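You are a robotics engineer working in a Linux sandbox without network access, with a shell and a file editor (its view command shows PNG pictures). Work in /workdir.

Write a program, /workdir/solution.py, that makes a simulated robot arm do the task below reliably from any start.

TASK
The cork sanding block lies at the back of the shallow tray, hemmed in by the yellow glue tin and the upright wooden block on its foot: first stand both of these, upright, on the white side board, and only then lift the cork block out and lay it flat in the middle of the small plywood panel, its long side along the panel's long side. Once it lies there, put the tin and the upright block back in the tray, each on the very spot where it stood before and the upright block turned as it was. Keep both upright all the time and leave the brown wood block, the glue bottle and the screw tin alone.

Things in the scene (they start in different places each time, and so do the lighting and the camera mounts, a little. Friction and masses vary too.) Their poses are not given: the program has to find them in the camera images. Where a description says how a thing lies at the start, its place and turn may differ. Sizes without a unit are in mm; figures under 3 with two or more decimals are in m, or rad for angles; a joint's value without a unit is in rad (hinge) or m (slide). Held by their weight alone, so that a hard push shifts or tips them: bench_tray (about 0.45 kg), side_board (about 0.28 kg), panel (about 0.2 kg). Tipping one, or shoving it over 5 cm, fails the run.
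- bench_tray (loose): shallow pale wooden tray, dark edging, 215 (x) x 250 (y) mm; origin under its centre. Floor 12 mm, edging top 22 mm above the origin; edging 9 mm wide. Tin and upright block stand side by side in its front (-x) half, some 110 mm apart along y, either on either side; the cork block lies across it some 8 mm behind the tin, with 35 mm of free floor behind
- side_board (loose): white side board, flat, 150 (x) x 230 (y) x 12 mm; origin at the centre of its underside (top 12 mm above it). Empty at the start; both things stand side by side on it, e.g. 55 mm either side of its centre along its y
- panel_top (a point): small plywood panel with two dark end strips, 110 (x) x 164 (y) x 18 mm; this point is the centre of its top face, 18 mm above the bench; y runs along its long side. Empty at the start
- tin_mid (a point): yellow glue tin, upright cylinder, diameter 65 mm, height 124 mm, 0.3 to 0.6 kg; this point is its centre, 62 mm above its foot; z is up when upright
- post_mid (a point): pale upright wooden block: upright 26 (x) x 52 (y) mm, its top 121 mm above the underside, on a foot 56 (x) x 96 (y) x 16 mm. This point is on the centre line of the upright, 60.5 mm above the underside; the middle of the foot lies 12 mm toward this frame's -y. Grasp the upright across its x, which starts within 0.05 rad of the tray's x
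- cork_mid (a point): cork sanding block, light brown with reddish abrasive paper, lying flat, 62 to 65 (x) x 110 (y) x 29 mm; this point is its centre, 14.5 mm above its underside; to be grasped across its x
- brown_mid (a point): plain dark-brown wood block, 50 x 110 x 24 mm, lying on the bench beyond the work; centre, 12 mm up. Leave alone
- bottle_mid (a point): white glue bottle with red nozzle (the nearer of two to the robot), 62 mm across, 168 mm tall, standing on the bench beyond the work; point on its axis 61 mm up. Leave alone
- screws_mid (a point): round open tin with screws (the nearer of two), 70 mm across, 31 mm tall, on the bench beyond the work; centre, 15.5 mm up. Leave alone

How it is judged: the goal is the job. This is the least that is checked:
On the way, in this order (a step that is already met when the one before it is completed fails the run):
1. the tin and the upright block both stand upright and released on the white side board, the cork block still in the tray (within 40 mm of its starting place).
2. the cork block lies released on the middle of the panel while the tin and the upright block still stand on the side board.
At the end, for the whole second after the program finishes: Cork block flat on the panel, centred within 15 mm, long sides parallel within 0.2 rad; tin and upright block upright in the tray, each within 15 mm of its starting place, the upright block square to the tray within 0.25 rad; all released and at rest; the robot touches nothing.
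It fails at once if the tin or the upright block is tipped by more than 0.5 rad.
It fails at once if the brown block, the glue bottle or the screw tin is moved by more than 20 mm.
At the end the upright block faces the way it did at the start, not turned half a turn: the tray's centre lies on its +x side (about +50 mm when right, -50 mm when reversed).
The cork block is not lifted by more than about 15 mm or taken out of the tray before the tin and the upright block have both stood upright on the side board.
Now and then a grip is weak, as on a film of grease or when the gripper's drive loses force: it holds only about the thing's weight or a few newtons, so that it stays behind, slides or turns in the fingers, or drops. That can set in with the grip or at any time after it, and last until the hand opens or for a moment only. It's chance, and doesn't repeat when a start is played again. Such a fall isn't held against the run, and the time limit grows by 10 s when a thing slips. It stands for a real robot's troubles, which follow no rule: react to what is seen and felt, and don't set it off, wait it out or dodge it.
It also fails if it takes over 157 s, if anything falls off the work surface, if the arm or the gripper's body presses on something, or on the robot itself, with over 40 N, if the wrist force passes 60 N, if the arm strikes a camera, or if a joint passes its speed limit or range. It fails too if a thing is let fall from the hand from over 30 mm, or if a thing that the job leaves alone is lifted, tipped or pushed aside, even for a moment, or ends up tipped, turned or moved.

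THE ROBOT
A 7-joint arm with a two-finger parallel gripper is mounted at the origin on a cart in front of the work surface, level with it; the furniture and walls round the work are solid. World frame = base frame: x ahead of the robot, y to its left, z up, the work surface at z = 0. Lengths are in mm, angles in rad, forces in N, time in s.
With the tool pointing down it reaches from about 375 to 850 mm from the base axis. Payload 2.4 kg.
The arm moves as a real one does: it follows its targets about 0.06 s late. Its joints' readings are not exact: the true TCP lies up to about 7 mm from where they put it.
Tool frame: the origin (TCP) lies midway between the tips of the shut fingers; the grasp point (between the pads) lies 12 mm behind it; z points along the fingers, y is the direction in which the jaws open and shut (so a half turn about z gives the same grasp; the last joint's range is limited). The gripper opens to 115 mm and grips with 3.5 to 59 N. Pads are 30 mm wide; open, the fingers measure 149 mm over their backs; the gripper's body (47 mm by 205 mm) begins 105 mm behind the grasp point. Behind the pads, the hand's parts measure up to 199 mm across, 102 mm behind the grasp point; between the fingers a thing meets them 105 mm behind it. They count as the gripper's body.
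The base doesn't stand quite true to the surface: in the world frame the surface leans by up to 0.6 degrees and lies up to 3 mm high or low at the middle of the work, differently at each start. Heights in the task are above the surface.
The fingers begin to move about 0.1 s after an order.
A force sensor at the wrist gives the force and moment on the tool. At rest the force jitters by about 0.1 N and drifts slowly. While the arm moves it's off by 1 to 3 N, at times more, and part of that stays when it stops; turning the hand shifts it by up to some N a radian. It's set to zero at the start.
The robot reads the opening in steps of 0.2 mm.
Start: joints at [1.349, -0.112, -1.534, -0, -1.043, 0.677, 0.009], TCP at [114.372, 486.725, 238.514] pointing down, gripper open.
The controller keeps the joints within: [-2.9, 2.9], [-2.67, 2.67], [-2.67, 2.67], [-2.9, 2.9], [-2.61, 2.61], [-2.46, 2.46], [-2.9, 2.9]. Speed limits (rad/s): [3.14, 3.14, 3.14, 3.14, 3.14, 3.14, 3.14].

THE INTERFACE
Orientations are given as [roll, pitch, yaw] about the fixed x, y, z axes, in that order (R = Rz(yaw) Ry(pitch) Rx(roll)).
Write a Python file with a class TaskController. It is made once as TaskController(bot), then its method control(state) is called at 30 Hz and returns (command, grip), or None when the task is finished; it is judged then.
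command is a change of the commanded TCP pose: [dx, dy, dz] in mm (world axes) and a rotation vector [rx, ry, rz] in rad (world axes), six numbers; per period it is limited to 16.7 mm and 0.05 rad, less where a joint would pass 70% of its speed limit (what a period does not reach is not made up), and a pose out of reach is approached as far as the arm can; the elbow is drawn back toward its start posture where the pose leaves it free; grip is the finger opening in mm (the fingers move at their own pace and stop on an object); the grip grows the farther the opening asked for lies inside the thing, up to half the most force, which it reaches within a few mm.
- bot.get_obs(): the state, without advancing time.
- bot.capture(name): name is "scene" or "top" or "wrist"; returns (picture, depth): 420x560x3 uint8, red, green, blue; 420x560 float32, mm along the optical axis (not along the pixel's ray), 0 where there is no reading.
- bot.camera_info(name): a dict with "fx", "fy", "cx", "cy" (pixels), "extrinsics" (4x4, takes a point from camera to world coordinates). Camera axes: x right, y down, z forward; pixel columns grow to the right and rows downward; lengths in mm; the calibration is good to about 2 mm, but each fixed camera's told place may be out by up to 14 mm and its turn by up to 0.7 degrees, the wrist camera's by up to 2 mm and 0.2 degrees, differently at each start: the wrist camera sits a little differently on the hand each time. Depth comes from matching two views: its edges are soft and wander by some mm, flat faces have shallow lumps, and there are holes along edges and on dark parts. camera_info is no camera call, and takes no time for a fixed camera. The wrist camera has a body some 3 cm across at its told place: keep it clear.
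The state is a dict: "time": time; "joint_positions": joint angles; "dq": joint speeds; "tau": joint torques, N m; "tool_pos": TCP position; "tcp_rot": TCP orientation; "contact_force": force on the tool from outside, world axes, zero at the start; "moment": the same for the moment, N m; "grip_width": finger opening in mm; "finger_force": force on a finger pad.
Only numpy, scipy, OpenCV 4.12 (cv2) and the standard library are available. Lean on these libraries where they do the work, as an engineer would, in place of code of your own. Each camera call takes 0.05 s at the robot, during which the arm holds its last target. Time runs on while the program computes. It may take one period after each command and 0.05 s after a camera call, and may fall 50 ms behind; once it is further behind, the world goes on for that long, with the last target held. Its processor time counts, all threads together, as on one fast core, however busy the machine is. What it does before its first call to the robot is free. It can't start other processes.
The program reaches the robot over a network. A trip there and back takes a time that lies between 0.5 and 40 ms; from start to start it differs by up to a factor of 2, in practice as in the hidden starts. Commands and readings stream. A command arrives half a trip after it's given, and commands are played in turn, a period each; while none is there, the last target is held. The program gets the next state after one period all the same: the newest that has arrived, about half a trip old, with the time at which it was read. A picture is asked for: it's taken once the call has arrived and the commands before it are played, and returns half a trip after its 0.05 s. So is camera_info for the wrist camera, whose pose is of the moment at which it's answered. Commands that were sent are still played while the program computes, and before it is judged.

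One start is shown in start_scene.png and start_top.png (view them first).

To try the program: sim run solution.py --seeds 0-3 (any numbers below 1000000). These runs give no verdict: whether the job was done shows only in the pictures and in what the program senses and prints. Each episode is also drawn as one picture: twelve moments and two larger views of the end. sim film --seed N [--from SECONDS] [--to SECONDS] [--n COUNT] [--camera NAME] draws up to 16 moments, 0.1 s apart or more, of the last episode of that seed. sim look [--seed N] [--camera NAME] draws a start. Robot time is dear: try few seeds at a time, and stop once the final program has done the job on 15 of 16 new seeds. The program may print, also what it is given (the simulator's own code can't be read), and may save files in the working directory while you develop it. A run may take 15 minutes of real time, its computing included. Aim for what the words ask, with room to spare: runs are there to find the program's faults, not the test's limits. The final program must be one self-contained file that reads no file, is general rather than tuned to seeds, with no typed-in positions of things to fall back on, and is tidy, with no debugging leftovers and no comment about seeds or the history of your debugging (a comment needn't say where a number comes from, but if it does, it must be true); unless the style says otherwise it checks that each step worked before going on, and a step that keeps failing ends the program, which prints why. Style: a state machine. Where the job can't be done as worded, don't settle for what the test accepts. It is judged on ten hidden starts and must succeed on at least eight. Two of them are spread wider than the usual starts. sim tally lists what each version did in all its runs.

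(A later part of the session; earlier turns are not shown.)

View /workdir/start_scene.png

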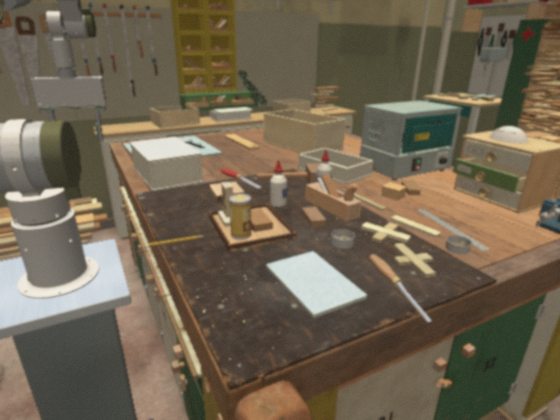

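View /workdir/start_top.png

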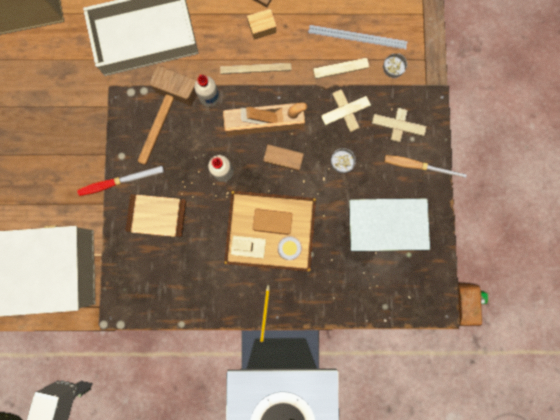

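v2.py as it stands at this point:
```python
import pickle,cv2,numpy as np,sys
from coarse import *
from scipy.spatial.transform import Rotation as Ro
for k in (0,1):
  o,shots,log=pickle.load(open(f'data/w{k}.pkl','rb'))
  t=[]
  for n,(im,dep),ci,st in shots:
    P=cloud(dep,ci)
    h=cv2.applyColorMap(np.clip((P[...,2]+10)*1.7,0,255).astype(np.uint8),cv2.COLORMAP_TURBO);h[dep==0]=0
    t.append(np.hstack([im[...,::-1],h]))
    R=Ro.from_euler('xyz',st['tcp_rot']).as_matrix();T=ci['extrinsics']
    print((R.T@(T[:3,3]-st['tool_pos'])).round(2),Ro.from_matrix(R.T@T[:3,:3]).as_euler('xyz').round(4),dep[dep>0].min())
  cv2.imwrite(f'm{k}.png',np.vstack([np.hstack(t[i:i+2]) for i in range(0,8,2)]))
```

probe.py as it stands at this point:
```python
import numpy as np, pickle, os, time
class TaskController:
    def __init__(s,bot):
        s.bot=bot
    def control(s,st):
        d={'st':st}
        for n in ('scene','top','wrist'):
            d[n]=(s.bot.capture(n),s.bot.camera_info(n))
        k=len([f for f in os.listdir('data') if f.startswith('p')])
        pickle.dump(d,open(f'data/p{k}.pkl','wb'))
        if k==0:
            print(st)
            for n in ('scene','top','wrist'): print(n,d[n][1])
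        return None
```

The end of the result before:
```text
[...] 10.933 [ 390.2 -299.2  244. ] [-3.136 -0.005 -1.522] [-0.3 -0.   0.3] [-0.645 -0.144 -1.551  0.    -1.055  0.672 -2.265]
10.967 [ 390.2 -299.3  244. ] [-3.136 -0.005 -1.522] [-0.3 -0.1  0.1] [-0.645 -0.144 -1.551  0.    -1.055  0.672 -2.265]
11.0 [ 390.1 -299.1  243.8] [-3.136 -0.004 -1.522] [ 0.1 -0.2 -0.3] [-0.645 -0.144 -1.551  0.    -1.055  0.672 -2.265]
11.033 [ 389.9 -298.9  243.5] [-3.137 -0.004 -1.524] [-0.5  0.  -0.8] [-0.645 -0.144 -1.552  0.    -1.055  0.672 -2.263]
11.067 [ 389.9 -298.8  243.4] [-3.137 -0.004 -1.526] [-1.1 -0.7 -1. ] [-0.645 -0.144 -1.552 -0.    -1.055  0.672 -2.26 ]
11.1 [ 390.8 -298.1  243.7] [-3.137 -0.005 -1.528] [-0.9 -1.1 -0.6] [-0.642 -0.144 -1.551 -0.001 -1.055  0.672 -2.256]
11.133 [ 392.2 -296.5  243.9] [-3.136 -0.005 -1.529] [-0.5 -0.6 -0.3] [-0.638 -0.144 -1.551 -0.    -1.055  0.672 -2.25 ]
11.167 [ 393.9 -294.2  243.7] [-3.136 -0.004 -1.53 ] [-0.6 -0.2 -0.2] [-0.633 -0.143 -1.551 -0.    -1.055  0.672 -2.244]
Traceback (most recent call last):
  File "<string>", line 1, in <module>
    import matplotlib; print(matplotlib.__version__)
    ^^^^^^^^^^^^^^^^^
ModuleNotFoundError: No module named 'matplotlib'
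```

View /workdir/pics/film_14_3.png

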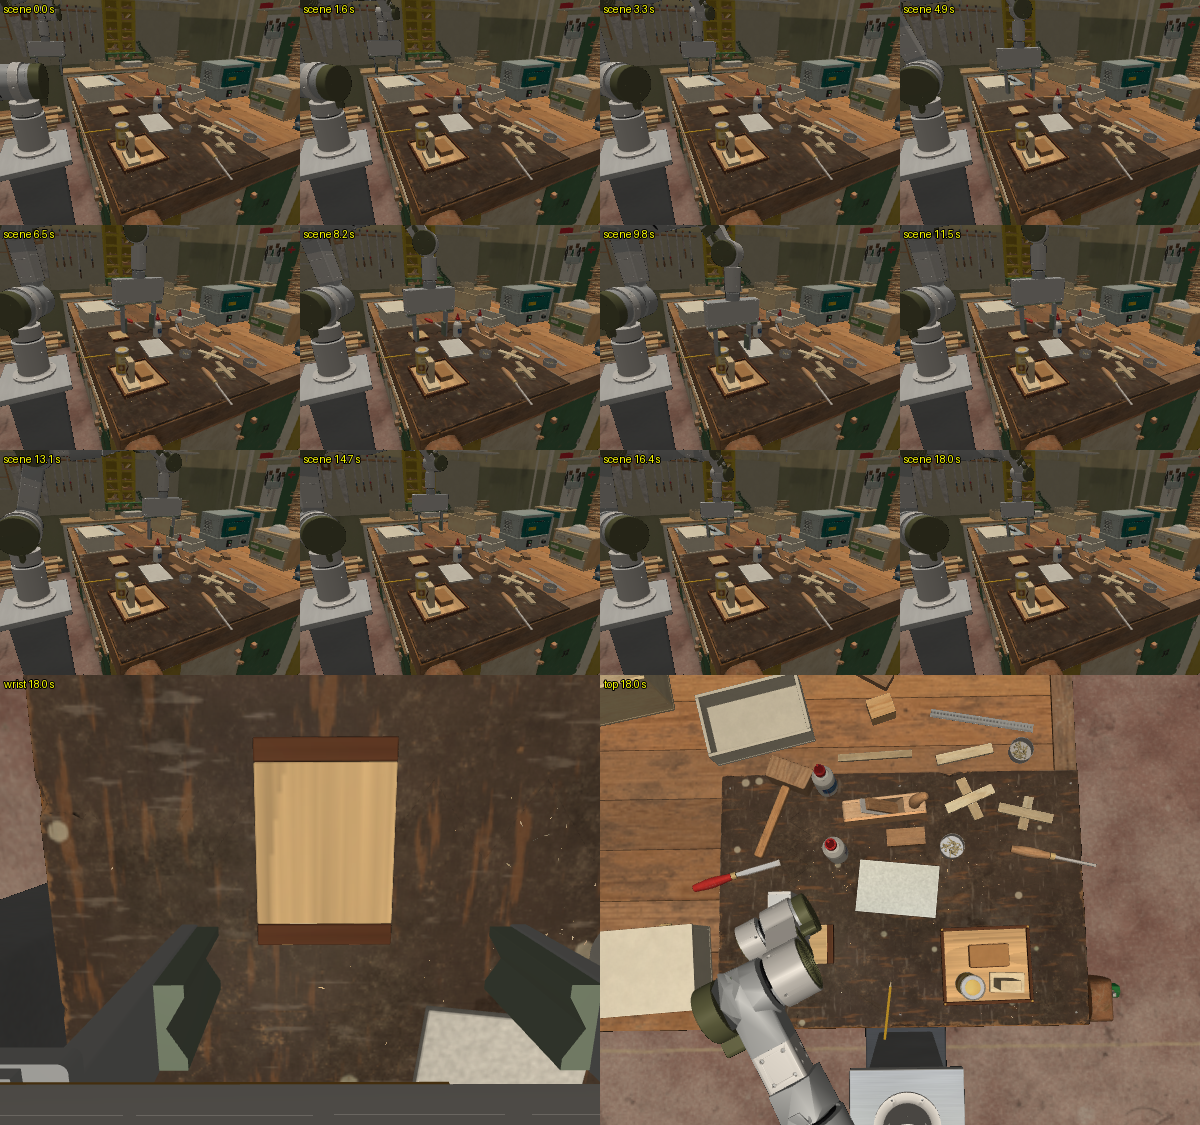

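```bash
cd /workdir; cat > solution.py <<'E'
"""Free the cork block from the tray, lay it on the panel and restore the tray.

The top camera finds tray, side board and panel roughly and maps the clutter; the
wrist camera measures whatever is gripped or stood on. The job is five transfers,
each run through the same states:

    SURVEY -> LOCATE -> GRASP -> LIFT -> CARRY -> SET_DOWN -> RELEASE -> LOCATE ...
                                   \\-------\\-> RESCUE -/

LOCATE both aims a grasp and checks its outcome: a transfer is over only when the
thing is seen at its goal. Things are carried low and watched in the hand; one that
slips is put down on level ground and gripped anew.

Units are mm, rad, N and s. A planar pose is [x, y, yaw], a hand pose [x, y, z, yaw],
where yaw is the direction in which the jaws close.
"""
from collections import deque
from dataclasses import dataclass

import cv2
import numpy as np
from scipy import ndimage
from scipy.optimize import least_squares
from scipy.spatial.transform import Rotation

RATE = 30.0
REACH = (385.0, 830.0)
OPEN = 115.0
SURVEY_HEIGHT = 240.0       # fingertips above the bench
HOVER_HEIGHT = 200.0        # clears the glue bottle
CARRY_GAP = 12.0            # between a carried thing and what it passes over
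CARRY_SPEED = 170.0
SQUEEZE = 10.0              # how far inside a thing the opening is asked for
FIRM_GRIP = 15.0            # least pad force of a sound grip
WATCH_PERIODS = 5           # control periods between looks at a carried thing
MAX_TRIES = 5               # grasps per transfer
SLOT_OFFSET = 55.0          # standing places either side of the side board's centre
TRAY_FLOOR, TRAY_EDGING = 12.0, 9.0
FINGER_SIZE = (17.0, 30.0)  # thickness, width
BODY_SIZE, BODY_RISE = (205.0, 47.0), 114.0     # gripper body, above the fingertips


@dataclass(frozen=True)
class Shape:
    """A box or, if round, a cylinder, standing on the bench."""
    size: tuple
    height: float
    round: bool = False
    shift: float = 0.0      # of its centre along the y of its owner's frame

    def distance(self, xy, pose):
        """Signed distance of points from the outline."""
        local = (xy - pose[:2]) @ turn(pose[2]) - [0.0, self.shift]
        if self.round:
            return np.linalg.norm(local, axis=-1) - self.size[0] / 2
        over = np.abs(local) - np.array(self.size) / 2
        return np.linalg.norm(np.maximum(over, 0), axis=-1) + np.minimum(over.max(-1), 0)


@dataclass
class Thing:
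    """Something to be moved, how it is gripped, and where it was last seen."""
    name: str
    body: Shape
    foot: Shape
    grip_depth: float       # fingertips below the top face
    opening: float
    grip_shifts: tuple      # places to grip along its y, the balanced one first
    pose: np.ndarray = None
    top: float = None       # world z of the top face
    tilt: float = 0.0


@dataclass
class Transfer:
    thing: Thing
    goal: np.ndarray
    level: float            # of the supporting face, above the bench
    tolerance: float
    tries: int = 0


SUPPORTS = {"tray": Shape((215, 250), 22), "board": Shape((150, 230), 12),
            "panel": Shape((110, 164), 18)}


def make_things():
    tin, cork = Shape((65, 65), 124, round=True), Shape((63.5, 110), 29)
    return (Thing("tin", tin, tin, 60, 100, (0.0,)),
            Thing("upright block", Shape((26, 52), 121), Shape((56, 96), 16, shift=-12),
                  60, 70, (-4.0,)),
            Thing("cork block", cork, cork, 23, 84, (0.0, 12.0, -12.0, 24.0, -24.0)))


class Failure(Exception):
    """The job cannot go on."""


# ---------------------------------------------------------------------- geometry

def turn(angle):
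    c, s = np.cos(angle), np.sin(angle)
    return np.array([[c, -s], [s, c]])


def offset(pose, x, y):
    """The planar pose shifted along its own axes."""
    return np.r_[pose[:2] + turn(pose[2]) @ [x, y], pose[2]]


def wrap_half(angle):
    return (angle + np.pi / 2) % np.pi - np.pi / 2


def hand_rotation(yaw):
    return Rotation.from_euler("xyz", [np.pi, 0.0, yaw - np.pi / 2])


def ease(seconds):
    """Progress from 0 to 1, one value a period, starting and ending smoothly."""
    u = np.linspace(0, 1, int(np.ceil(seconds * RATE)) + 1)[1:]
    return u - np.sin(2 * np.pi * u) / (2 * np.pi)


def cruise(length, speed, ramp=0.5):
    """Distances along a path, one a period: smooth ramps round a steady speed."""
    steps = max(int(np.ceil(length / speed * RATE)), 1)
    velocity = np.convolve(np.ones(steps), np.hanning(int(ramp * RATE) + 2)[1:-1])
    return length * np.cumsum(velocity) / velocity.sum()


def plane_z(plane, xy):
    return np.asarray(xy) @ plane[:2] + plane[2]


def fit_plane(points, tolerances):
    """Coefficients of z = a x + b y + c for the dominant level face, and its points."""
    basis = np.c_[points[:, :2], np.ones(len(points))]
    plane = np.array([0.0, 0.0, np.percentile(points[:, 2], 50, method="nearest")])
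    for tolerance in tolerances:
        near = np.abs(points[:, 2] - basis @ plane) < tolerance
        plane = np.linalg.lstsq(basis[near], points[near, 2], rcond=None)[0]
    return plane, points[near]


# -------------------------------------------------------------------- perception

def unproject(depth, info, pose, stride=1):
    """Points of a depth picture in the frame in which the camera has the given pose."""
    rows, cols = np.mgrid[:depth.shape[0]:stride, :depth.shape[1]:stride]
    rays = np.stack([(cols - info["cx"]) / info["fx"], (rows - info["cy"]) / info["fy"],
                     np.ones(rows.shape)], -1)
    return (rays * depth[::stride, ::stride, None]) @ pose[:3, :3].T + pose[:3, 3]


class View:
    """A depth picture as world points; those above `ceiling` belong to the robot."""

    def __init__(self, depth, info, ceiling):
        depth = cv2.medianBlur(depth, 3)
        pose = np.asarray(info["extrinsics"])
        self.eye = pose[:3, 3]
        self.pixel = depth / info["fx"]
        self.points = unproject(depth, info, pose)
        self.robot = (depth > 0) & (self.points[..., 2] > ceiling)
        self.valid = (depth > 0) & ~self.robot

    def bench(self):
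        points = self.points[::3, ::3][self.valid[::3, ::3]]
        radius = np.hypot(points[:, 0], points[:, 1])
        near = (points[:, 0] > 280) & (radius < REACH[1]) & (np.abs(points[:, 2]) < 50)
        if near.sum() < 500:
            raise Failure("the bench is not in view")
        return fit_plane(points[near], (8, 7, 6, 5, 4, 4, 3))

    def on_plane(self, points, plane):
        """Where the lines of sight to the points cross a plane, as x and y."""
        rays = points - self.eye
        scale = (plane_z(plane, self.eye[:2]) - self.eye[2]) / (rays[:, 2] - rays[:, :2] @ plane[:2])
        return self.eye[:2] + rays[:, :2] * scale[:, None]

    def fit_outline(self, shape, guess, plane, drop):
        """Pose of a shape whose top lies in `plane`, from where the depth falls away."""
        rise = self.points[..., 2] - plane_z(plane, self.points[..., :2])
        labels, _ = ndimage.label(self.valid & (rise > -drop))
        seeds = labels[(labels > 0) & (rise < 6) & (shape.distance(self.points[..., :2], guess) < 0)]
        if not len(seeds):
            return None
        region = ndimage.binary_fill_holes(labels == np.bincount(seeds).argmax())
        hidden = self.robot | (self.valid & (rise > 8))
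        hidden = ndimage.binary_dilation(hidden, iterations=5, border_value=1)
        edge = region & ~ndimage.binary_erosion(region) & ~hidden & self.valid
        xy = self.on_plane(self.points[edge], plane)
        if len(xy) < 50:
            return None

        def misfit(p):      # p[3] lets the soft edge lie a little inside or outside
            return np.r_[shape.distance(xy, p[:3]) - p[3], p[3], p[2] - guess[2]]

        fit = np.r_[guess, 0.0]
        for loss in ("soft_l1", "cauchy"):
            fit = least_squares(misfit, fit, loss=loss, f_scale=1.5, x_scale=[1, 1, 0.02, 1]).x
        sound = np.mean(np.abs(misfit(fit)) < 3) > 0.6 and abs(fit[3]) < 4
        return fit[:3] if sound else None

    def faces(self):
        """The points of each patch that faces roughly upward."""
        z = cv2.GaussianBlur(self.points[..., 2], (0, 0), 1.5)
        labels, _ = ndimage.label(self.valid & (np.hypot(*np.gradient(z)) < 0.6 * self.pixel))
        for label in np.flatnonzero(np.bincount(labels.ravel())[1:] > 400) + 1:
            yield self.points[labels == label]

    def find(self, thing, bench, near, radius):
        """Update the thing from the nearest face that fits its top; False if none does."""
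        shape, found = thing.body, []
        for face in self.faces():
            level = np.median(face[:, 2] - plane_z(bench, face[:, :2])) - shape.height
            if not -6 < level < 32:
                continue
            centre, sides, degrees = cv2.minAreaRect(face[:, :2].astype(np.float32))
            yaw = np.radians(degrees) + (np.pi / 2 if sides[0] > sides[1] else 0.0)
            shortfall = np.array(shape.size) - sorted(sides)
            distance = np.linalg.norm(np.array(centre) - near[:2])
            if distance < radius and (shortfall > -5).all() and (shortfall < 20).all():
                yaw = near[2] + (0.0 if shape.round else wrap_half(yaw - near[2]))
                found.append((distance, np.r_[centre, yaw], face))
        for _, guess, face in sorted(found, key=lambda item: item[0]):
            plane, _ = fit_plane(face, (30, 5, 3))
            pose = self.fit_outline(shape, guess, plane, 5.0)
            if pose is not None:
                thing.pose, thing.top = pose, plane_z(plane, pose[:2])
                thing.tilt = np.arctan(np.linalg.norm(plane[:2] - bench[:2]))
                return True
        return False


# ------------------------------------------------------------------ map and routes

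class BenchMap:
    """Heights above the bench on a grid, and the routes and resting places they allow."""
    CELL, ORIGIN, CELLS = 4.0, np.array([160.0, -680.0]), (210, 340)

    def __init__(self, view):
        self.view = view
        self.plane, _ = view.bench()
        self.xy = np.stack(np.indices(self.CELLS), -1) * self.CELL + self.ORIGIN
        self.fixed = self.off_bench = None

    def index(self, xy):
        cells = np.round((xy - self.ORIGIN) / self.CELL).astype(int)
        return tuple(np.moveaxis(np.clip(cells, 0, np.array(self.CELLS) - 1), -1, 0))

    def patch(self, radius):
        n = int(radius / self.CELL) + 1
        return np.stack(np.mgrid[-n:n + 1, -n:n + 1], -1) * self.CELL

    def rasterise(self, points, shift=0.0):
        heights = np.full(self.CELLS, -100.0, np.float32)
        rise = points[:, 2] - plane_z(self.plane, points[:, :2])
        np.maximum.at(heights, self.index(points[:, :2] + shift), rise.astype(np.float32))
        return heights

    def find_supports(self):
        """Rough poses of tray, board and panel: raised rectangles with bare bench round them."""
        heights = self.rasterise(self.view.points[self.view.valid])
        poses = {}
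        for name, low, high in (("tray", 7, 140), ("board", 7, 18), ("panel", 11, 26)):
            shape, best = SUPPORTS[name], 0.5
            raised = ((heights > low) & (heights < high)).astype(np.float32)
            patch = self.patch(np.hypot(*shape.size) / 2 + 16)
            for yaw in np.arange(-0.75, 0.76, 0.075):
                distance = shape.distance(patch, np.array([0, 0, yaw]))
                inside, ring = distance < 0, (distance >= 0) & (distance < 16)
                kernel = (inside / inside.sum() - ring / ring.sum()).astype(np.float32)
                score = cv2.filter2D(raised, -1, kernel, borderType=cv2.BORDER_CONSTANT)
                score[np.linalg.norm(self.xy, axis=-1) > REACH[1]] = 0
                if score.max() > best:
                    best = score.max()
                    poses[name] = np.r_[self.xy.reshape(-1, 2)[score.argmax()], yaw]
            if name not in poses:
                raise Failure(f"the top camera does not show the {name}")
            heights[shape.distance(self.xy, poses[name]) < 8] = 0
        return poses

    def build(self, supports, shift, tall_things):
        """Map what stays put; `shift` takes the top camera's x and y to the robot's."""
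        points = self.view.points[self.view.valid]
        self.off_bench = cv2.medianBlur(self.rasterise(points, shift), 5) < -30
        for thing in tall_things:       # their smeared edges are not clutter
            for rise in (thing.body.height, thing.body.height / 2):
                crossing = self.view.on_plane(points, self.plane + [0, 0, rise]) + shift
                points = points[np.linalg.norm(crossing - thing.pose[:2], axis=1) > 52]
        heights = np.maximum(self.rasterise(points, shift), 0)
        for name, pose in supports.items():
            heights[SUPPORTS[name].distance(self.xy, pose) < 14] = 0
        # Thin walls read too low from so far away, so low clutter is rounded up.
        clutter = cv2.blur(np.minimum(heights, 12), (3, 3)) > 6.5
        self.fixed = np.where(clutter, np.maximum(heights, 35), 0).astype(np.float32)
        for name, pose in supports.items():
            distance = SUPPORTS[name].distance(self.xy, pose)
            self.fixed[distance < 0] = SUPPORTS[name].height
            if name == "tray":
                self.fixed[distance < -TRAY_EDGING] = TRAY_FLOOR
            self.off_bench[distance < 14] = False

    def terrain(self, things):
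        """The fixed heights with the given things standing on them."""
        heights = self.fixed.copy()
        for thing in things:
            base = self.fixed[self.index(thing.pose[:2])]
            for part in (thing.foot, thing.body):
                heights[part.distance(self.xy, thing.pose) < 0] = base + part.height
        return heights

    def highest(self, heights, shape, yaws, margin):
        """For each cell, the greatest height under the shape placed there at any of the yaws."""
        patch = self.patch(np.hypot(*shape.size) / 2 + abs(shape.shift) + margin)
        covered = [shape.distance(patch, np.array([0, 0, yaw])) < margin for yaw in yaws]
        return cv2.dilate(heights, np.any(covered, axis=0).astype(np.uint8))

    def headroom(self, heights, thing, shift, yaws, margin):
        """For each cell, the lowest the underside of the gripped thing can be there."""
        tips = thing.body.height - thing.grip_depth
        fingers = Shape((thing.opening + 2 * FINGER_SIZE[0], FINGER_SIZE[1]), 0, shift=shift)
        parts = ((thing.foot, 0.0), (fingers, tips), (Shape(BODY_SIZE, 0, shift=shift), tips + BODY_RISE))
        return np.max([self.highest(heights, part, yaws, margin) - rise for part, rise in parts], axis=0)

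    def unevenness(self, heights, thing, yaws, margin):
        return (self.highest(heights, thing.foot, yaws, margin)
                + self.highest(-heights, thing.foot, yaws, margin))

    def out_of_bounds(self):
        radius = np.linalg.norm(self.xy, axis=-1)
        return (ndimage.binary_dilation(self.off_bench, iterations=12)
                | (radius < REACH[0]) | (radius > REACH[1]))

    def grip_shift(self, heights, thing, goal):
        """Where along the thing to grip it so that the gripper's body stays clear at both ends."""
        underside = thing.body.height - thing.grip_depth + BODY_RISE + TRAY_FLOOR
        obstacles = self.xy[heights > underside - 8]
        if not len(obstacles):
            return thing.grip_shifts[0]
        return max(thing.grip_shifts, key=lambda shift: min(
            15.0, *(Shape(BODY_SIZE, 0, shift=shift).distance(obstacles, pose).min()
                    for pose in (thing.pose, goal))))

    def route(self, heights, thing, shift, goal):
        """Planar poses from the thing to its goal, and the height at which to carry it.

        Of a fan of Bezier curves the best is short, keeps away from whatever stands
        higher than the tray's edging, and crosses few edges that a dropped thing
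        could topple from.
        """
        start, edging = thing.pose, SUPPORTS["tray"].height
        yaws = np.linspace(start[2], goal[2], 5)
        cost = 1.0 + 30.0 * self.out_of_bounds() + (self.unevenness(heights, thing, yaws, 2) > 4)
        for margin, weight in ((2, 40.0), (12, 8.0), (28, 2.0)):
            cost += weight * (self.headroom(heights, thing, shift, yaws, margin) > edging + 1)
        arms = np.array([reach * turn(angle)[:, 0] for reach in (60, 140, 240, 360)
                         for angle in np.arange(16) * np.pi / 8])
        u = np.linspace(0, 1, 100)[:, None]
        curves = ((1 - u) ** 3 * start[:2] + u ** 3 * goal[:2]
                  + 3 * u * (1 - u) ** 2 * (start[:2] + arms)[:, None, None]
                  + 3 * u ** 2 * (1 - u) * (goal[:2] + arms)[None, :, None]).reshape(-1, len(u), 2)
        steps = np.linalg.norm(np.diff(curves, axis=1), axis=-1)
        best = (steps * cost[self.index(curves[:, 1:])]).sum(1).argmin()
        along = np.r_[0, np.cumsum(steps[best])] / steps[best].sum()
        turned = np.clip((along - 0.2) / 0.6, 0, 1)
        needed = np.array([self.headroom(heights, thing, shift, [yaw], 2)[self.index(curves[best])]
                           for yaw in yaws])
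        needed = needed[np.round(turned * (len(yaws) - 1)).astype(int), np.arange(len(u))]
        return np.c_[curves[best], start[2] + turned * (goal[2] - start[2])], needed.max() + CARRY_GAP

    def resting_place(self, heights, thing, shift, pose, underside):
        """The nearest level place the thing can reach without rising, and that place's level."""
        needed = self.headroom(heights, thing, shift, [pose[2]], 0)
        ground = self.highest(heights, thing.foot, [pose[2]], 4)
        level = ((self.unevenness(heights, thing, [pose[2]], 4) < 1) & ~self.out_of_bounds()
                 & (self.headroom(heights, thing, shift, [pose[2]], 4) <= ground)
                 & (ground < SUPPORTS["tray"].height))
        here = self.index(pose[:2])
        places = self.xy[level & (np.linalg.norm(self.xy - pose[:2], axis=-1) < 150)]
        lines = pose[:2] + np.linspace(0, 1, 30)[:, None, None] * (places - pose[:2])
        passable = np.minimum.accumulate(np.maximum(needed[self.index(lines)], underside - 2))
        places = places[(needed[self.index(lines)] <= passable).all(0)]
        if level[here] or not len(places):
            return pose, needed[here]
        place = places[np.linalg.norm(places - pose[:2], axis=1).argmin()]
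        return np.r_[place, pose[2]], ground[self.index(place)]


# ------------------------------------------------------------------------ the arm

class Arm:
    """Motions as generators that yield one (command, grip) a period."""
    GAIN = 0.12     # share of the tracking error corrected each period
    LEVER = np.array([1, 1, 1, 100.0])      # weighs yaw against position

    def __init__(self, state):
        self.state = state
        self.grip = OPEN
        self.target = self.pose()
        self.recent = deque([self.target] * 2, maxlen=7)

    def rotation(self):
        return Rotation.from_euler("xyz", self.state["tcp_rot"])

    def pose(self):
        jaws = -self.rotation().as_matrix()[:, 1]
        return np.r_[self.state["tool_pos"], np.arctan2(jaws[1], jaws[0])]

    def push(self):
        return self.state["contact_force"][2]

    def step(self, target, servo=True):
        """Command the next pose. The arm lags, so its error is taken from the recent path."""
        change = target - self.target
        command = np.r_[change[:3], 0.0, 0.0, change[3]]
        if servo:
            pose = self.pose()
            trail = ndimage.zoom(np.array(self.recent), (8, 1), order=1, mode="nearest")
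            due = trail[np.linalg.norm((trail - pose) * self.LEVER, axis=1).argmin()]
            twist = (hand_rotation(due[3]) * self.rotation().inv()).as_rotvec()
            command += self.GAIN * np.r_[due[:3] - pose[:3], twist]
        self.target = target
        self.recent.append(target)
        return command, self.grip

    def hold(self, seconds, servo=True):
        for _ in range(round(seconds * RATE)):
            yield self.step(self.target, servo)

    def settle(self):
        yield from self.hold(0.3)
        for _ in range(round(RATE)):
            if np.linalg.norm((self.pose() - self.target) * self.LEVER) < 1.0:
                return
            yield self.step(self.target)
        if np.linalg.norm((self.pose() - self.target) * self.LEVER) > 8.0:
            raise Failure(f"the arm does not reach {np.round(self.target, 2)}")

    def line(self, goal, speed):
        start = self.target
        span = np.linalg.norm((goal - start) * self.LEVER)
        for share in ease(max(span / speed, 0.25) + 0.25):
            yield self.step(start + share * (goal - start))

    def to_height(self, z, speed):
        yield from self.line(np.r_[self.target[:2], z, self.target[3]], speed)

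    def swing(self, goal):
        """Travel round the base rather than across it, and settle."""
        start, end = (np.r_[np.hypot(*p[:2]), np.arctan2(p[1], p[0]), p[2:]] for p in (self.target, goal))
        span = np.linalg.norm((end - start) * [1, max(start[0], end[0]), 1, 400])
        for distance in cruise(span, 360.0, 0.6):
            radius, bearing, z, yaw = start + distance / max(span, 1e-9) * (end - start)
            yield self.step(np.r_[radius * turn(bearing)[:, 0], z, yaw])
        yield from self.settle()

    def descend(self, z, speed, limit, ramp):
        """Go straight down to z; True if a push of `limit` from below stops it first."""
        start, unloaded = self.target, self.push()
        for distance in cruise(max(start[2] - z, 0.0), speed, ramp):
            if self.push() - unloaded > limit:
                self.stop()
                return True
            yield self.step(start - [0, 0, distance, 0], servo=speed > 50)
        return False

    def stop(self):
        self.recent.extend([self.target] * self.recent.maxlen)

    def fingers(self, opening):
        """Move the fingers until they are there or have stopped on something."""
        self.grip = opening
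        widths = deque(maxlen=5)
        yield from self.hold(0.2, servo=False)
        for _ in range(round(2.5 * RATE)):
            widths.append(self.state["grip_width"])
            if abs(widths[-1] - opening) < 1.5 or (len(widths) == widths.maxlen and np.ptp(widths) < 0.3):
                return
            yield self.step(self.target, servo=False)


# ---------------------------------------------------------------- the state machine

class TaskController:
    """Each state is a generator of commands that returns the state to follow it."""

    def __init__(self, bot):
        self.bot = bot
        self.things = self.tin, self.post, self.cork = make_things()
        self.arm = self.map = self.bench = None
        self.lens = self.mount = None       # wrist camera: intrinsics, pose in the tool frame
        self.transfers = deque()
        self.heights = self.shift = self.path = self.carry_height = None
        self.held_width = self.held_face = None
        self.sunk = 0.0                     # how far the held thing has slid down
        self.landing = 0.0                  # level at which it is to be set down
        self.machine = self.run()

    def control(self, state):
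        if self.arm is None:
            self.arm = Arm(state)
        self.arm.state = state
        return next(self.machine, None)

    def run(self):
        state = self.survey
        try:
            while state:
                state = yield from state()
            self.report("job done")
        except Failure as failure:
            self.report(f"giving up in {state.__name__}: {failure}")

    def report(self, message):
        print(f"{self.arm.state['time']:6.1f} s  {message}")

    # -- sensing

    @property
    def job(self):
        return self.transfers[0]

    def bench_z(self, xy):
        return 0.0 if self.bench is None else plane_z(self.bench, xy[:2])

    def look_from(self, pose, height):
        """Move above a planar pose and take a picture with the wrist camera."""
        radius = np.hypot(*pose[:2])
        xy = pose[:2] * np.clip(radius, *REACH) / radius
        yield from self.arm.swing(np.r_[xy, self.bench_z(xy) + height, pose[2]])
        _, depth = self.bot.capture("wrist")
        self.lens = self.bot.camera_info("wrist")
        tool = np.eye(4)
        tool[:3, :3], tool[:3, 3] = self.arm.rotation().as_matrix(), self.arm.state["tool_pos"]
        if self.mount is None:
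            self.mount = np.linalg.inv(tool) @ self.lens["extrinsics"]
        return View(depth, self.lens, ceiling=tool[2, 3] - 12)

    def face_in_hand(self):
        """Top face of the held thing as a plane in the tool frame, or None."""
        _, depth = self.bot.capture("wrist")
        points = unproject(depth, self.lens, self.mount, stride=4).reshape(-1, 3)
        thing = self.job.thing
        between = ((np.abs(points[:, 0]) < 18) & (np.abs(points[:, 1]) < thing.body.size[0] / 2 - 5)
                   & (points[:, 2] > -thing.grip_depth - 20) & (points[:, 2] < 0))
        return fit_plane(points[between], (12, 4))[0] if between.sum() > 40 else None

    def grip_is_firm(self):
        state = self.arm.state
        return state["finger_force"] > FIRM_GRIP and abs(state["grip_width"] - self.held_width) < 3

    def seen_to_slip(self):
        face = self.face_in_hand()
        if face is None:
            self.sunk = None
            return True
        self.sunk = face[2] - self.held_face[2]
        return abs(self.sunk) > 3 or abs(face[0] - self.held_face[0]) > 0.08

    def hand_pose(self, pose, underside):
        """The hand pose that puts the held thing at a planar pose and a height."""
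        thing = self.job.thing
        x, y, yaw = offset(pose, 0.0, self.shift)
        tips = underside + thing.body.height - thing.grip_depth + self.sunk
        return np.array([x, y, self.bench_z(pose) + tips, yaw])

    def held_pose(self, hand):
        return offset(hand[[0, 1, 3]], 0.0, -self.shift)

    # -- states

    def survey(self):
        """Measure supports and things, map the bench and plan the transfers."""
        _, depth = self.bot.capture("top")
        self.map = BenchMap(View(depth, self.bot.camera_info("top"), ceiling=200))
        rough, supports, bench_points = self.map.find_supports(), {}, []
        for name in sorted(rough, key=lambda name: (name == "tray", -rough[name][1])):
            shape = SUPPORTS[name]
            for x, y in ((-25, -5), (-25, 25), (0, -30), (-50, 0)):
                view = yield from self.look_from(offset(rough[name], x, y), SURVEY_HEIGHT)
                bench, points = view.bench()
                pose = view.fit_outline(shape, rough[name], bench + [0, 0, shape.height], shape.height / 2)
                if pose is not None and name == "tray":
                    for thing in self.things:
                        view.find(thing, bench, pose, 125)
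                if pose is not None and (name != "tray" or all(t.top is not None for t in self.things)):
                    break
            else:
                raise Failure(f"cannot make out the {name} or what belongs on it")
            supports[name] = pose
            bench_points.append(points)
        self.bench, _ = fit_plane(np.vstack(bench_points), (50, 10, 6))
        shift = np.mean([supports[name][:2] - rough[name][:2] for name in rough], axis=0)
        self.map.build(supports, shift, (self.tin, self.post))

        # The thing nearer the board leaves first, stands farthest away and returns last.
        tray, board, panel = (supports[name] for name in ("tray", "board", "panel"))
        side = np.sign(board[1] - tray[1]) or 1.0
        first, second = sorted((self.tin, self.post), key=lambda thing: -side * thing.pose[1])
        for thing, y in ((first, side * SLOT_OFFSET), (second, -side * SLOT_OFFSET)):
            slot = offset(board, 0.0, y - thing.foot.shift)
            self.transfers.append(Transfer(thing, slot, SUPPORTS["board"].height, 12.0))
        self.transfers.append(Transfer(self.cork, panel, SUPPORTS["panel"].height, 6.0))
        for thing in (second, first):
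            self.transfers.append(Transfer(thing, thing.pose.copy(), TRAY_FLOOR, 6.0))
        yield from self.arm.to_height(self.bench_z(tray) + HOVER_HEIGHT, 150.0)
        return self.locate

    def locate(self):
        """Look at the thing: either it is at its goal, or it is to be gripped."""
        job, thing = self.job, self.job.thing
        last = thing.pose
        for x, y in ((0, 0), (0, -45), (0, 50), (60, -20), (-60, -20)):
            view = yield from self.look_from(offset(last, x, y), HOVER_HEIGHT)
            if view.find(thing, self.bench, last, 130):
                break
        else:
            raise Failure(f"the {thing.name} is lost or has fallen over")
        miss = np.linalg.norm(thing.pose[:2] - job.goal[:2])
        level = thing.top - thing.body.height - self.bench_z(thing.pose)
        square = thing.body.round or abs(wrap_half(thing.pose[2] - job.goal[2])) < 0.1
        if miss < job.tolerance and square and thing.tilt < 0.08 and abs(level - job.level) < 6:
            self.report(f"{thing.name} in place, {miss:.1f} mm from its goal")
            self.transfers.popleft()
            return self.locate if self.transfers else None
        if job.tries == MAX_TRIES:
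            raise Failure(f"the {thing.name} is not at its goal after {MAX_TRIES} tries")
        job.tries += 1
        return self.grasp

    def grasp(self):
        job, thing, arm = self.job, self.job.thing, self.arm
        self.heights = self.map.terrain(other for other in self.things if other is not thing)
        self.shift = self.map.grip_shift(self.heights, thing, job.goal)
        self.path, self.carry_height = self.map.route(self.heights, thing, self.shift, job.goal)
        self.sunk = 0.0
        x, y, yaw = offset(thing.pose, 0.0, self.shift)
        arm.grip = thing.opening
        yield from arm.line(np.array([x, y, thing.top + 25, yaw]), 150.0)
        yield from arm.settle()
        if (yield from arm.descend(thing.top - thing.grip_depth, 100.0, 8.0, 0.4)):
            self.report(f"the fingers met something on the way to the {thing.name}")
            return self.release
        yield from arm.hold(0.2)
        yield from arm.fingers(thing.body.size[0] - SQUEEZE - 6)
        yield from arm.hold(0.1, servo=False)
        self.held_width, self.held_face = arm.state["grip_width"], self.face_in_hand()
        if self.held_face is None or not self.grip_is_firm():
            self.report(f"no firm grip on the {thing.name}")
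            return self.release
        return self.lift

    def lift(self):
        arm = self.arm
        z = self.hand_pose(self.path[0], self.carry_height)[2]
        yield from arm.to_height(max(z, arm.target[2] + 5), 60.0)
        yield from arm.hold(0.15)
        if self.seen_to_slip() or not self.grip_is_firm():
            self.report(f"the {self.job.thing.name} slipped on lifting")
            self.landing = self.job.thing.top - self.job.thing.body.height - self.bench_z(self.path[0])
            return self.set_down
        return self.carry

    def carry(self):
        arm = self.arm
        poses = np.array([self.hand_pose(pose, self.carry_height) for pose in self.path])
        poses += np.linspace(1, 0, len(poses))[:, None] * (arm.target - poses[0])
        along = np.r_[0, np.cumsum(np.linalg.norm(np.diff(poses, axis=0) * [1, 1, 1, 200], axis=1))]
        for period, distance in enumerate(cruise(along[-1], CARRY_SPEED, 0.6), 1):
            if not self.grip_is_firm() or (period % WATCH_PERIODS == 0 and self.seen_to_slip()):
                self.report(f"the {self.job.thing.name} slipped on the way")
                return self.rescue
            yield arm.step(np.array([np.interp(distance, along, column) for column in poses.T]))
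        yield from arm.settle()
        self.landing = self.job.level
        return self.set_down

    def rescue(self):
        """Stop, and bring a slipping thing over the nearest level ground."""
        arm, thing = self.arm, self.job.thing
        arm.stop()
        self.seen_to_slip()
        if self.sunk is None:
            return self.release
        here = self.held_pose(arm.target)
        underside = arm.target[2] - self.hand_pose(here, 0.0)[2]
        place, self.landing = self.map.resting_place(self.heights, thing, self.shift, here, underside)
        if place is not here:
            yield from arm.line(self.hand_pose(place, underside), 100.0)
        yield from arm.hold(0.1)
        return self.set_down

    def set_down(self):
        """Lower the thing until it is felt to stand."""
        arm = self.arm
        self.seen_to_slip()
        if self.sunk is None:
            return self.release
        z = self.hand_pose(self.held_pose(arm.target), self.landing)[2]
        if arm.target[2] > z + 7:
            if (yield from arm.descend(z + 5, 60.0, 9.0, 0.3)):
                return self.release
            yield from arm.hold(0.2)
        yield from arm.descend(z - 4, 12.0, 2.5, 0.2)
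        return self.release

    def release(self):
        arm, thing = self.arm, self.job.thing
        thing.pose = self.held_pose(arm.pose())
        yield from arm.fingers(thing.opening)
        if arm.state["grip_width"] < thing.opening - 8:
            raise Failure("the fingers do not open")
        yield from arm.to_height(self.bench_z(thing.pose) + HOVER_HEIGHT, 150.0)
        arm.grip = OPEN
        return self.locate
E
cat > wrap.py <<'E'

import pickle as _pk, os as _os, time as _tm
_Base = TaskController
class _Bot:
    def __init__(s,b,o): s.b=b; s.o=o
    def capture(s,n):
        r=s.b.capture(n); s.o.caps.append([s.o.arm.state['time'],n,s.o.cur,r[1].astype(np.float16) if s.o.cur in('carry',) else r[1],None,None if s.o.cur=='carry' else r[0]]); return r
    def camera_info(s,n):
        r=s.b.camera_info(n); s.o.caps[-1][4]=r; return r
    def get_obs(s): return s.b.get_obs()
class TaskController(_Base):
    def __init__(s,bot):
        s.caps=[];s.log=[];s.cur='';s.faces=[];s.routes=[];s.ev=[]
        _Base.__init__(s,_Bot(bot,s))
        for n in ('survey','locate','grasp','lift','carry','rescue','set_down','release'):
            def mk(n,f):
                def g():
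                    s.cur=n; s.ev.append((s.arm.state['time'],n))
                    r=yield from f()
                    if n=='grasp': s.routes.append((s.heights,s.path,s.carry_height)); print('      grasp',s.job.thing.name,s.job.thing.pose.round(2),'top',round(s.job.thing.top-s.bench_z(s.job.thing.pose),1),'tilt',round(s.job.thing.tilt,3),'w',s.held_width,'ff',round(s.arm.state['finger_force'],1),'ch',s.carry_height,'sh',s.shift,'face',None if s.held_face is None else s.held_face.round(2))
                    if n=='set_down' and s.sunk is not None: print('      down dz',round(s.arm.pose()[2]-s.hand_pose(s.held_pose(s.arm.target),s.landing)[2],1),'sunk',round(s.sunk,1),'F',s.arm.state['contact_force'].round(1))
                    return r
                g.__name__=n; return g
            setattr(s,n,mk(n,getattr(s,n)))
    def face_in_hand(s):
        f=_Base.face_in_hand(s); s.faces.append((s.arm.state['time'],f)); return f
    def control(s,st):
        r=_Base.control(s,st)
        s.log.append((st,s.cur,s.arm.target,s.arm.grip))
        if r is None:
            k=len([f for f in _os.listdir('data') if f.startswith('r')])
            print('saved',k)
            _pk.dump(dict(log=s.log,caps=[c for c in s.caps if c[2]!='carry'],faces=s.faces,routes=s.routes,ev=s.ev),open(f'data/r{k}.pkl','wb'))
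        return r
E
cat > off.py <<'E'
import pickle,time,numpy as np,cv2
from solution import *
np.set_printoptions(suppress=True,precision=3)
for k in (0,1):
  o,shots,log=pickle.load(open(f'data/w{k}.pkl','rb'))
  for n,(im,dep),ci,st in shots:
    t=time.process_time()
    v=View(dep,ci,st['tool_pos'][2]-12);b,_=v.bench();sh=SUPPORTS[n];g=np.r_[o[n][1],o[n][2]]
    p=v.fit_outline(sh,g,b+[0,0,sh.height],sh.height/2)
    print(n,g,p,b[:2],round(plane_z(b,g[:2]),1))
    if n=='tray':
      for th in make_things():
        if v.find(th,b,g,125): print('    ',th.name,th.pose,round(th.top-plane_z(b,th.pose[:2]),1),round(th.tilt,3))
    print('   t',round(time.process_time()-t,2))
ims=[]
for k in range(12):
    d=pickle.load(open(f'data/p{k}.pkl','rb'));t=time.process_time()
    m=BenchMap(View(d['top'][0][1],d['top'][1],200));s=m.find_supports();m.build(s,0,[])
    a=cv2.applyColorMap(np.clip(m.fixed*1.5,0,255).astype(np.uint8),cv2.COLORMAP_TURBO);a[m.out_of_bounds()]//=2
    ims.append(cv2.resize(a[::-1,::-1],None,fx=1.7,fy=1.7));print(s,time.process_time()-t)
cv2.imwrite('m.png',np.vstack([np.hstack(ims[i*3:i*3+3]) for i in range(4)]))
E
python3 off.py
```

View /workdir/m.png

```text
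tray [644.   128.    -0.15] [631.069 120.341  -0.148] [-0.009  0.   ] -3.0
     tin [573.24   72.397  -0.15 ] 135.7 0.017
     upright block [590.935 196.395  -0.196] 134.5 0.005
     cork block [659.662 121.475  -0.153] 41.4 0.001
   t 0.2
tray [644.   128.    -0.15] [630.646 120.53   -0.15 ] [-0.01   0.001] -3.5
     tin [573.534  71.534  -0.15 ] 135.5 0.004
     upright block [590.646 196.178  -0.195] 134.5 0.003
     cork block [658.791 120.302  -0.16 ] 41.5 0.001
   t 0.17
tray [644.   128.    -0.15] [630.967 121.648  -0.145] [-0.009  0.   ] -3.2
     upright block [590.2   198.323  -0.194] 134.4 0.006
     cork block [658.443 123.568  -0.152] 41.3 0.001
   t 0.14
tray [644.   128.    -0.15] [630.421 120.307  -0.146] [-0.01  0.  ] -3.8
     tin [573.358  71.497  -0.15 ] 135.5 0.0
     cork block [657.983 120.509  -0.159] 41.5 0.001
   t 0.15
tray [644.   128.    -0.15] [629.991 120.597  -0.149] [-0.01   0.001] -4.1
     tin [572.785  71.949  -0.15 ] 135.6 0.004
     upright block [589.552 195.904  -0.198] 134.5 0.002
     cork block [657.863 121.03   -0.152] 41.5 0.003
   t 0.18
board [ 432.   -220.      0.05] [ 422.92  -224.583    0.066] [-0.011  0.006] -4.7
   t 0.05
panel [444.  424.   -0.3] [431.288 415.931  -0.256] [-0.006 -0.003] -1.8
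   t 0.05
panel [444.  424.   -0.3] [431.471 416.031  -0.252] [-0.006 -0.003] -1.4
   t 0.05
tray [ 436.   -240.      0.05] [ 429.034 -228.643    0.021] [-0.     0.003] -10.5
     tin [ 377.904 -172.562    0.05 ] 135.5 0.003
     upright block [ 381.187 -269.797   -0.026] 134.5 0.001
     cork block [ 455.11  -232.982    0.024] 41.5 0.003
   t 0.19
tray [ 436.   -240.      0.05] [ 429.222 -228.476    0.021] [-0.     0.004] -10.5
     tin [ 377.955 -172.493    0.05 ] 135.7 0.027
     upright block [ 381.272 -270.31    -0.028] 134.4 0.016
     cork block [ 455.472 -233.34     0.027] 41.5 0.003
   t 0.19
tray [ 436.   -240.      0.05] None [ 0.001 -0.053] -1.2
     tin [ 377.728 -172.941    0.05 ] 129.7 0.054
     upright block [ 380.415 -268.455   -0.02 ] 123.5 0.056
     cork block [ 454.42  -232.841    0.03 ] 32.4 0.053
   t 0.19
tray [ 436.   -240.      0.05] None [0.001 0.002] 3.6
     upright block [ 381.623 -270.258   -0.035] 120.8 0.007
     cork block [ 455.275 -233.397    0.026] 27.9 0.003
   t 0.16
tray [ 436.   -240.      0.05] [ 429.909 -228.708    0.019] [0.001 0.004] -10.7
     upright block [ 381.242 -270.345   -0.051] 134.5 0.003
     cork block [ 454.979 -233.197    0.027] 41.5 0.003
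   t 0.18
board [656.    8.   -0.1] [649.981  15.431  -0.107] [ 0.001 -0.001] -8.1
   t 0.05
panel [500. 272.   0.] [496.093 278.489   0.001] [ 0.004 -0.005] -8.7
   t 0.05
panel [500. 272.   0.] [496.015 278.724   0.002] [ 0.004 -0.005] -8.5
   t 0.05
{'tray': array([644.  , 128.  ,  -0.15]), 'board': array([ 432.   , -220.   ,    0.075]), 'panel': array([444. , 424. ,  -0.3])} 0.40476624800000005
{'tray': array([ 532.  , -228.  ,    0.15]), 'board': array([608.,  92.,  -0.]), 'panel': array([536., 396.,  -0.])} 0.396073683
{'tray': array([432.  , 340.  ,  -0.15]), 'board': array([ 504.  , -376.  ,   -0.15]), 'panel': array([536.  , -60.  ,  -0.15])} 0.3843532950000004
{'tray': array([ 436.   , -240.   ,    0.075]), 'board': array([656.   ,   8.   ,  -0.075]), 'panel': array([500., 272.,  -0.])} 0.3786682910000003
{'tray': array([428.  , 372.  ,  -0.15]), 'board': array([ 480.   , -252.   ,   -0.075]), 'panel': array([480., 124.,  -0.])} 0.3798843810000001
{'tray': array([504.   ,  16.   ,  -0.075]), 'board': array([472.  , 388.  ,  -0.15]), 'panel': array([ 484.  , -316.  ,   -0.15])} 0.3814824379999999
{'tray': array([628.   ,  16.   ,  -0.075]), 'board': array([520.   , 396.   ,  -0.075]), 'panel': array([ 476.  , -248.  ,    0.15])} 0.3959921409999998
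{'tray': array([640.   , -36.   ,  -0.075]), 'board': array([ 396.   , -336.   ,    0.075]), 'panel': array([432.   , 400.   ,  -0.075])} 0.38156205500000073
{'tray': array([440.   , 356.   ,   0.075]), 'board': array([512.   ,   8.   ,  -0.075]), 'panel': array([ 560.  , -336.  ,   -0.15])} 0.39830234799999964
{'tray': array([652.  ,  88.  ,   0.15]), 'board': array([400.  , 296.  ,  -0.15]), 'panel': array([ 544.   , -184.   ,   -0.075])} 0.392053915
{'tray': array([520.  , 276.  ,  -0.15]), 'board': array([ 584.   , -104.   ,   -0.075]), 'panel': array([ 432., -400.,   -0.])} 0.37781436100000043
{'tray': array([644.  ,  96.  ,  -0.15]), 'board': array([ 528.   , -352.   ,    0.075]), 'panel': array([448.   , 252.   ,  -0.075])} 0.3874022359999998
```

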